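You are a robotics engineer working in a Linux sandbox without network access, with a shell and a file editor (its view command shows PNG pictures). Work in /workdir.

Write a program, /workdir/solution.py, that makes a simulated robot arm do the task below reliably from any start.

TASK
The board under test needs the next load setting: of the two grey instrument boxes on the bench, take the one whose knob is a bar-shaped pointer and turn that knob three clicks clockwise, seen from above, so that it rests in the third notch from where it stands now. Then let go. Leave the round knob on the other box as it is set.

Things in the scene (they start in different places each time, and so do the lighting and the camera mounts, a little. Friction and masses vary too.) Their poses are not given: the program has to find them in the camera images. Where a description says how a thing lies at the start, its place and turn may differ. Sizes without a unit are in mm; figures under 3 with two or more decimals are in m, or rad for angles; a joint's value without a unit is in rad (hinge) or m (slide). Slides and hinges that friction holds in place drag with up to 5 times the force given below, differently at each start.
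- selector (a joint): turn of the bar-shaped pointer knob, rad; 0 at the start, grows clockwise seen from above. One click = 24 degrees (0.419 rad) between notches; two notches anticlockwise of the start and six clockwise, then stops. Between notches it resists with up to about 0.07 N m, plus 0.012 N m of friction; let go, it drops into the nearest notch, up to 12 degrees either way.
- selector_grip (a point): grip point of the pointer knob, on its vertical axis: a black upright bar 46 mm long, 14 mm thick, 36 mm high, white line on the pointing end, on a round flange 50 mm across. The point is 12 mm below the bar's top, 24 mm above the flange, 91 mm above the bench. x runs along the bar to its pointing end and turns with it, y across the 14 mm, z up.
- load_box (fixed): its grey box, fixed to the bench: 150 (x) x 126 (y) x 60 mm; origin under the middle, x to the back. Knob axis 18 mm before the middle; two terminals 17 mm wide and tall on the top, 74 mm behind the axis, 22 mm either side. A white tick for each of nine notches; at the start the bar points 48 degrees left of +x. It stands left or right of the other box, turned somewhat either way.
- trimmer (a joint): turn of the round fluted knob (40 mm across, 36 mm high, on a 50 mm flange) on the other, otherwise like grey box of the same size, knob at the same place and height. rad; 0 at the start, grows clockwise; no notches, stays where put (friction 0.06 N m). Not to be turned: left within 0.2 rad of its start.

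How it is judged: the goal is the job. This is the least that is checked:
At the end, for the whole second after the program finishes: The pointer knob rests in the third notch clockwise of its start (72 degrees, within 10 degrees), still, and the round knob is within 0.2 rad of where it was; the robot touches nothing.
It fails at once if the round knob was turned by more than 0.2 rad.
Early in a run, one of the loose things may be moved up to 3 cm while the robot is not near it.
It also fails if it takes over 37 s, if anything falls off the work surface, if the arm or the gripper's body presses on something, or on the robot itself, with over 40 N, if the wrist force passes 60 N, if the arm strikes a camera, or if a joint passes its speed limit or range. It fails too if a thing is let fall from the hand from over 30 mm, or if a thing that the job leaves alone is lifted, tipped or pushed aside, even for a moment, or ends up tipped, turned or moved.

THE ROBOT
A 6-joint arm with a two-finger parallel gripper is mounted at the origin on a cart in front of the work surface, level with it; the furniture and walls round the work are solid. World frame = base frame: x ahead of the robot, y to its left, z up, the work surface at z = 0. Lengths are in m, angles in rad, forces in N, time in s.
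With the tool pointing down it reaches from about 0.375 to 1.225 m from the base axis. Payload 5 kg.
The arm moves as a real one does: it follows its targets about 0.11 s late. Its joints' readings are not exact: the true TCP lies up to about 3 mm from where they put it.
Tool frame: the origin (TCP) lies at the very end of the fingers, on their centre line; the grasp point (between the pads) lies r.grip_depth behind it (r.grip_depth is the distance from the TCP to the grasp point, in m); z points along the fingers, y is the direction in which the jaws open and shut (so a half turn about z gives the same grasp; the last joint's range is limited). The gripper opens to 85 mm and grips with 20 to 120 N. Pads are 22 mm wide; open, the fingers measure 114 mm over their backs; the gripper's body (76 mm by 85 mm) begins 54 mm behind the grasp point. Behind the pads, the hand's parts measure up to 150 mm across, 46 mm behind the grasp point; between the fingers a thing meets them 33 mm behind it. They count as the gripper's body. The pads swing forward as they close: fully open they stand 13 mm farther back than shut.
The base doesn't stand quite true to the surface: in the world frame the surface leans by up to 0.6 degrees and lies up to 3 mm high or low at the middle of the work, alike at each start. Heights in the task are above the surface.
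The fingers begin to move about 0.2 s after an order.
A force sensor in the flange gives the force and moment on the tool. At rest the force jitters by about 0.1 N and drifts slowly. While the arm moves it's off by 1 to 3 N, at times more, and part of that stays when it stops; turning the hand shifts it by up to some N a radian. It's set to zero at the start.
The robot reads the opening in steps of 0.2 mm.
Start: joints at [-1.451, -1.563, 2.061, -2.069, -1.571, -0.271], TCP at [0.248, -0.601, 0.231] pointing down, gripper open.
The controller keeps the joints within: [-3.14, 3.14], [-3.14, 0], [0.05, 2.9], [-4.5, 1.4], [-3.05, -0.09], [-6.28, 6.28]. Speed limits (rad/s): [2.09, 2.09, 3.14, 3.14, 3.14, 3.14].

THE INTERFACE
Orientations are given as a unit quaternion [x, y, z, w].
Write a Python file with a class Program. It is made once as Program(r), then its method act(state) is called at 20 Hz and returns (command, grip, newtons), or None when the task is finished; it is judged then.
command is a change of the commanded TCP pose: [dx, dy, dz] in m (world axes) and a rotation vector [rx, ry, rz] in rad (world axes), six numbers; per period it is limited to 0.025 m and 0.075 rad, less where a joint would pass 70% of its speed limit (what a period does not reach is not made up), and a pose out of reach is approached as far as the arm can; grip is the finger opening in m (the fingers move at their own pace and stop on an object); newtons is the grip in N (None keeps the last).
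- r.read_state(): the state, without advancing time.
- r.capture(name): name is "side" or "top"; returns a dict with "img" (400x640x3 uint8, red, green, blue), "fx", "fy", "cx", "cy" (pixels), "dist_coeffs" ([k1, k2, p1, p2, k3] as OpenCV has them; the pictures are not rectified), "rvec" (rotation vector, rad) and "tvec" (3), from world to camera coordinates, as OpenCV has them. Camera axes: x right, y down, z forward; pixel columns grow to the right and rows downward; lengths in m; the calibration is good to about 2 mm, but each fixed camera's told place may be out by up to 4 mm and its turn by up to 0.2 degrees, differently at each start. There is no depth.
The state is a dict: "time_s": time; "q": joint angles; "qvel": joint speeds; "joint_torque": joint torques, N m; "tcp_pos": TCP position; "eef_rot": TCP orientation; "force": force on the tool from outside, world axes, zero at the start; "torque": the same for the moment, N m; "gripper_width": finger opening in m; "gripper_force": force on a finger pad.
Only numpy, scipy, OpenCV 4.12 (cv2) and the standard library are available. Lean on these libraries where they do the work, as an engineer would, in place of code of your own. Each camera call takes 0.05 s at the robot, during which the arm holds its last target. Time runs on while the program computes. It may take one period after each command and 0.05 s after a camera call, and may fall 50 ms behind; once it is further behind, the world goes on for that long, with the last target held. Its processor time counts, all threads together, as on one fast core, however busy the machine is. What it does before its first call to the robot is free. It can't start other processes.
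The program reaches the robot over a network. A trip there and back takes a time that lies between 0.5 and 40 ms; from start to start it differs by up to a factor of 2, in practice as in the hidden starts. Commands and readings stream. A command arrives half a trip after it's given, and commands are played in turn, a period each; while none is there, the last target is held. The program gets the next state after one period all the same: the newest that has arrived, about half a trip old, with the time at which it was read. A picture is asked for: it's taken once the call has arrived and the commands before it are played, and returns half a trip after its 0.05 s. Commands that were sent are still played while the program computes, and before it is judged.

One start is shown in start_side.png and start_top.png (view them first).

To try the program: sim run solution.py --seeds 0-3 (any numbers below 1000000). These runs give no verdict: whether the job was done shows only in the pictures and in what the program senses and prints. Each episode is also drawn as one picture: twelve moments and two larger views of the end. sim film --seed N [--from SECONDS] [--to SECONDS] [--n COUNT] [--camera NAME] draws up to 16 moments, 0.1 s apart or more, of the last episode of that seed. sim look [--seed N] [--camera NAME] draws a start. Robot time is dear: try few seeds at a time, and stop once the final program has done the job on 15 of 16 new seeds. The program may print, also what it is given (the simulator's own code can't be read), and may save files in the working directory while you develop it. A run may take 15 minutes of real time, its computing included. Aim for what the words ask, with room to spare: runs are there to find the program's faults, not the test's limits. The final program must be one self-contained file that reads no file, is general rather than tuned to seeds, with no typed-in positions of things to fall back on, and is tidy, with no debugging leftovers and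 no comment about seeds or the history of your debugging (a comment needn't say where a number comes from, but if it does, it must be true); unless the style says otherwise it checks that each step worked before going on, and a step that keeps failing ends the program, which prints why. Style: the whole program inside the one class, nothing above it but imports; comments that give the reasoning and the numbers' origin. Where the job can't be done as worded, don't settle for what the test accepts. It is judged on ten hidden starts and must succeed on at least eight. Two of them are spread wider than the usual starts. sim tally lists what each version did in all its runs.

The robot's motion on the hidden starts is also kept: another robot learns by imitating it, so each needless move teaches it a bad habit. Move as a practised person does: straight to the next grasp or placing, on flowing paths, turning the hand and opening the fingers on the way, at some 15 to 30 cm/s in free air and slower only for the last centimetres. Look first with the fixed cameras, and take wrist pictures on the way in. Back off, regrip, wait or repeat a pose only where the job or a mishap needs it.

View /workdir/start_side.png

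View /workdir/start_top.png

```bash
cd /workdir; ls -la; sim --help; python -c "import numpy,scipy,cv2;print(numpy.__version__,scipy.__version__,cv2.__version__)"
```

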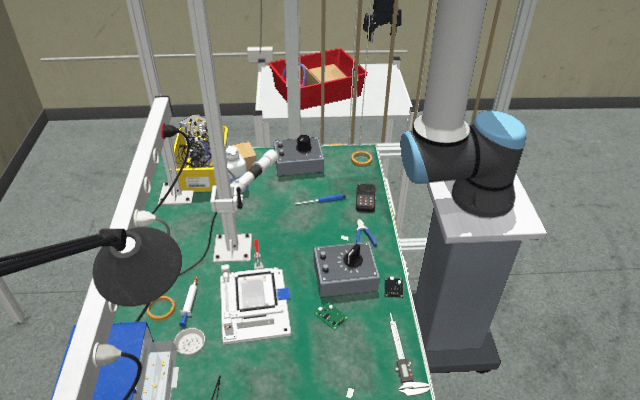

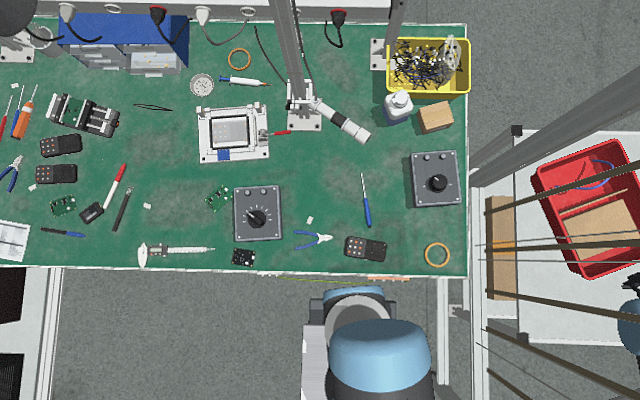

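```text
total 884
drwxr-xr-x  3 agent agent   4096 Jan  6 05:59 .
drwxr-xr-x 23 root  root    4096 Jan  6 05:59 ..
drwxr-xr-x  2 agent agent   4096 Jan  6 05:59 pics
-rw-r--r--  1 agent agent 414746 Jan  1  1970 start_side.png
-rw-r--r--  1 agent agent 472859 Jan  1  1970 start_top.png
usage: sim [-h] {run,look,film,tally} ...

positional arguments:
  {run,look,film,tally}

options:
  -h, --help            show this help message and exit
2.3.5 1.16.1 4.12.0
```

```bash
cd /workdir; for c in run look film tally; do sim $c --help; done; ls pics; sim look --seed 1; sim look --seed 2 --camera top; ls pics; nproc
```

```text
usage: sim run [-h] [--seeds SEEDS] [--film] program

positional arguments:
  program

options:
  -h, --help     show this help message and exit
  --seeds SEEDS
  --film
usage: sim look [-h] [--seed SEED] [--camera CAMERA]

options:
  -h, --help       show this help message and exit
  --seed SEED
  --camera CAMERA
usage: sim film [-h] [--seed SEED] [--from START] [--to STOP] [--n N]
                [--camera CAMERA]

options:
  -h, --help       show this help message and exit
  --seed SEED
  --from START
  --to STOP
  --n N
  --camera CAMERA
usage: sim tally [-h] [program]

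positional arguments:
  program

options:
  -h, --help  show this help message and exit
picture: /workdir/pics/look_1.png
picture: /workdir/pics/look_2.png
look_1.png
look_2.png
4
```

View /workdir/pics/look_1.png

View /workdir/pics/look_2.png

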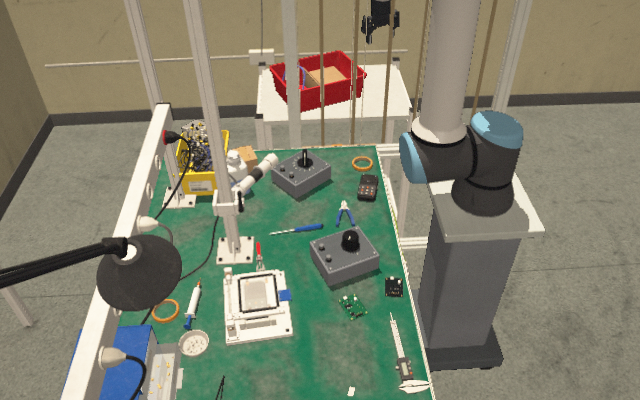

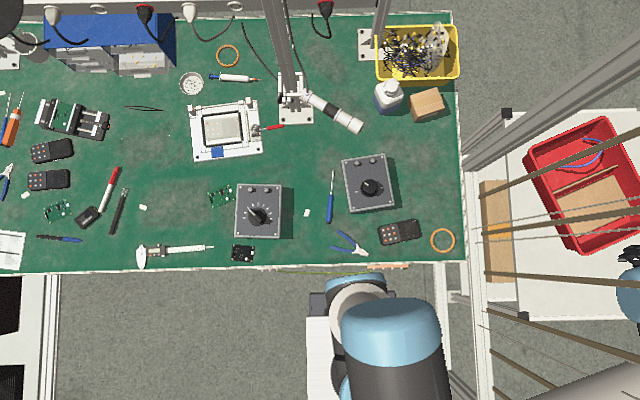

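```bash
cd /workdir; mkdir -p data; cat > cap.py <<'E'
import pickle, time, os
class Program:
    def __init__(s, r):
        s.r=r
    def act(s, st):
        d={n:s.r.capture(n) for n in ("top","side")}
        d['st']=st; d['gd']=s.r.grip_depth
        k=len(os.listdir('/workdir/data'))
        pickle.dump(d,open('/workdir/data/c%d.pkl'%time.time_ns(),'wb'))
        print(st, s.r.grip_depth, [a for a in dir(s.r) if a[0]!='_'])
        for n in ("top","side"): print({k:v for k,v in d[n].items() if k!='img'})
        return None
E
sim run cap.py --seeds 0-11 | cut -c1-900 | head -40; ls data pics
```

```text
seed 0: ran (1.41 s)
  peaks (forces smoothed over 0.04 s; joint_speed as a share of its limit): {'wrist_N': 0.04, 'joint_speed': 0.0}
  printed:
    {'time_s': 0.0, 'q': array([-1.45044194, -1.56323749,  2.06144237, -2.06879916, -1.57080007,
           -0.27100591]), 'qvel': array([ 0.00138826, -0.00053539, -0.00073795, -0.00041124,  0.00064594,
           -0.0001368 ]), 'joint_torque': array([-8.03884856e+00, -4.34304558e+01, -4.27391693e+01, -4.12377423e+00,
           -2.17670752e-02,  6.37264902e-03]), 'tcp_pos': array([ 0.24792015, -0.60074459,  0.23115624]), 'eef_rot': array([ 8.31097526e-01, -5.56126688e-01, -6.72761708e-05, -7.53906150e-05]), 'force': array([0., 0., 0.]), 'torque': array([-4.17821683e-05, -5.87888456e-04,  3.55619841e-04]), 'gripper_force': 0.0, 'gripper_width': 0.085491} 0.0187 ['IKError', 'capture', 'grip_depth', 'read_state']
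    {'fx': 491.214065234125, 'fy': 491.214065234125, 'cx': 327.81328196918713, 'cy': 190.79013892212228, 'dist_coeffs': array([0.02549042, 0.        , 0.        , 0.        , 0.        ]), 'rvec': array([ 2.14953021, -2.13988728,  0.17055067]), 'tvec': array([0.09860934, 0.51591341, 1.31676606])}
    {'fx': 527.2765378667881, 'fy': 527.2765378667881, 'cx': 325.7209363384602, 'cy': 201.1781688488017, 'dist_coeffs': array([-0.05718918,  0.        ,  0.        ,  0.        ,  0.        ]), 'rvec': array([ 0.08772394,  2.85345822, -1.30388192]), 'tvec': array([ 0.48732004, -0.00916165,  1.60980281])}
seed 1: ran (1.41 s)
  peaks (forces smoothed over 0.04 s; joint_speed as a share of its limit): {'wrist_N': 0.03, 'joint_speed': 0.0}
  printed:
    {'time_s': 0.0, 'q': array([-1.450439  , -1.5632351 ,  2.06143582, -2.0688018 , -1.57079925,
           -0.27099852]), 'qvel': array([-0.00012652,  0.00055781, -0.00089511, -0.00013658,  0.00189934,
            0.00055905]), 'joint_torque': array([-8.03916874e+00, -4.34489970e+01, -4.27146330e+01, -4.12144644e+00,
           -4.32825723e-03,  1.45598857e-02]), 'tcp_pos': array([ 0.2479227 , -0.60074838,  0.23115913]), 'eef_rot': array([ 8.31096289e-01, -5.56128536e-01, -6.47475738e-05, -7.30790248e-05]), 'force': array([0., 0., 0.]), 'torque': array([0.00681396, 0.00454238, 0.00256758]), 'gripper_force': 0.0, 'gripper_width': 0.085491} 0.0187 ['IKError', 'capture', 'grip_depth', 'read_state']
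    {'fx': 491.214065234125, 'fy': 491.214065234125, 'cx': 327.81328196918713, 'cy': 190.79013892212228, 'dist_coeffs': array([0.02549042, 0.        , 0.        , 0.        , 0.        ]), 'rvec': array([ 2.1398792 , -2.18032659,  0.15017191]), 'tvec': array([0.08996685, 0.48301334, 1.32651082])}
    {'fx': 527.2765378667881, 'fy': 527.2765378667881, 'cx': 325.7209363384602, 'cy': 201.1781688488017, 'dist_coeffs': array([-0.05718918,  0.        ,  0.        ,  0.        ,  0.        ]), 'rvec': array([ 0.10426302,  2.85240667, -1.28354866]), 'tvec': array([ 0.48387943, -0.01740915,  1.63562734])}
seed 2: ran (1.41 s)
  peaks (forces smoothed over 0.04 s; joint_speed as a share of its limit): {'wrist_N': 0.02, 'joint_speed': 0.0}
  printed:
    {'time_s': 0.0, 'q': array([-1.45043522, -1.56322438,  2.06144925, -2.06879951, -1.57080208,
           -0.27099648]), 'qvel': array([-3.91179399e-05, -4.15820535e-04,  4.68730762e-05,  6.67747564e-04,
            2.85670936e-04, -8.68864289e-04]), 'joint_torque': array([-8.04043044e+00, -4.36132634e+01, -4.27922027e+01, -4.12395881e+00,
           -2.03627843e-02, -1.14107292e-02]), 'tcp_pos': array([ 0.24792324, -0.6007399 ,  0.2311438 ]), 'eef_rot': array([ 8.31096773e-01, -5.56127811e-01, -7.44388935e-05, -8.21758716e-05]), 'force': array([0., 0., 0.]), 'torque': array([-0.0001046 ,  0.00098992,  0.00074649]), 'gripper_force': 0.0, 'gripper_width': 0.085491} 0.0187 ['IKError', 'capture', 'grip_depth', 'read_state']
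    {'fx': 491.214065234125, 'fy': 491.214065234125, 'cx': 327.81328196918713, 'cy': 190.79013892212228, 'dist_coeffs': array([0.02549042, 0.        , 0.        , 0.        , 0.        ]), 'rvec': array([ 2.1130558 , -2.17532192,  0.15830707]), 'tvec': array([0.10275689, 0.49633056, 1.34426583])}
    {'fx': 527.2765378667881, 'fy': 527.2765378667881, 'cx': 325.7209363384602, 'cy': 201.1781688488017, 'dist_coeffs': array([-0.05718918,  0.        ,  0.        ,  0.        ,  0.        ]), 'rvec': array([-0.10140275, -2.86626491,  1.2786621 ]), 'tvec': array([ 0.50956026, -0.0303184 ,  1.62106352])}
seed 3: ran (1.41 s)
  peaks (forces smoothed over 0.04 s; joint_speed as a share of its limit): {'wrist_N': 0.02, 'joint_speed': 0.0}
  printed:
    {'time_s': 0.0, 'q': array([-1.4504378 , -1.56322869,  2.0614447 , -2.06879982, -1.57079551,
           -0.27100004]), 'qvel': array([-4.07380946e-04,  5.46790133e-04,  4.88172184e-05,  1.98414623e-04,
           -4.90443145e-04, -4.68450178e-04]), 'joint_torque': array([-8.05372854e+00, -4.35820194e+01, -4.27835109e+01, -4.10617787e+00,
           -1.28999579e-02, -2.30534191e-03]), 'tcp_pos': array([ 0.24792387, -0.60074273,  0.23114936]), 'eef_rot': array([ 8.31097045e-01, -5.56127405e-01, -6.89598089e-05, -8.08428082e-05]), 'force': array([0., 0., 0.]), 'torque': array([-0.00536425,  0.00084019,  0.00408931]), 'gripper_force': 0.0, 'gripper_width': 0.085491} 0.0187 ['IKError', 'capture', 'grip_depth', 'read_state']
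    {'fx': 491.214065234125, 'fy': 491.214065234125, 'cx': 327.81328196918713, 'cy': 190.79013892212228, 'dist_coeffs': array([0.02549042, 0.        , 0.        , 0.        , 0.        ]), 'rvec': array([ 2.13745131, -2.16447829,  0.1452408 ]), 'tvec': array([0.09594822, 0.49601189, 1.3436515 ])}
    {'fx': 527.2765378667881, 'fy': 527.2765378667881, 'cx': 325.7209363384602, 'cy': 201.1781688488017, 'dist_coeffs': array([-0.05718918,  0.        ,  0.        ,  0.        ,  0.        ]), 'rvec': array([ 0.01413922,  2.85860374, -1.26579769]), 'tvec': array([ 0.50017847, -0.00926749,  1.6117451 ])}
seed 4: ran (1.41 s)
  peaks (forces smoothed over 0.04 s; joint_speed as a share of its limit): {'wrist_N': 0.03, 'joint_speed': 0.0}
  printed:
    {'time_s': 0.0, 'q': array([-1.45043819, -1.56321511,  2.06145553, -2.0687975 , -1.57079869,
data:
c1799215243034105316.pkl
c1799215243753236135.pkl
c1799215245272397929.pkl
c1799215245354584942.pkl
c1799215251033391159.pkl
c1799215252546240548.pkl
c1799215254724198521.pkl
c1799215256098838943.pkl
c1799215258883690246.pkl
c1799215260000188125.pkl

pics:
look_1.png
look_2.png
```

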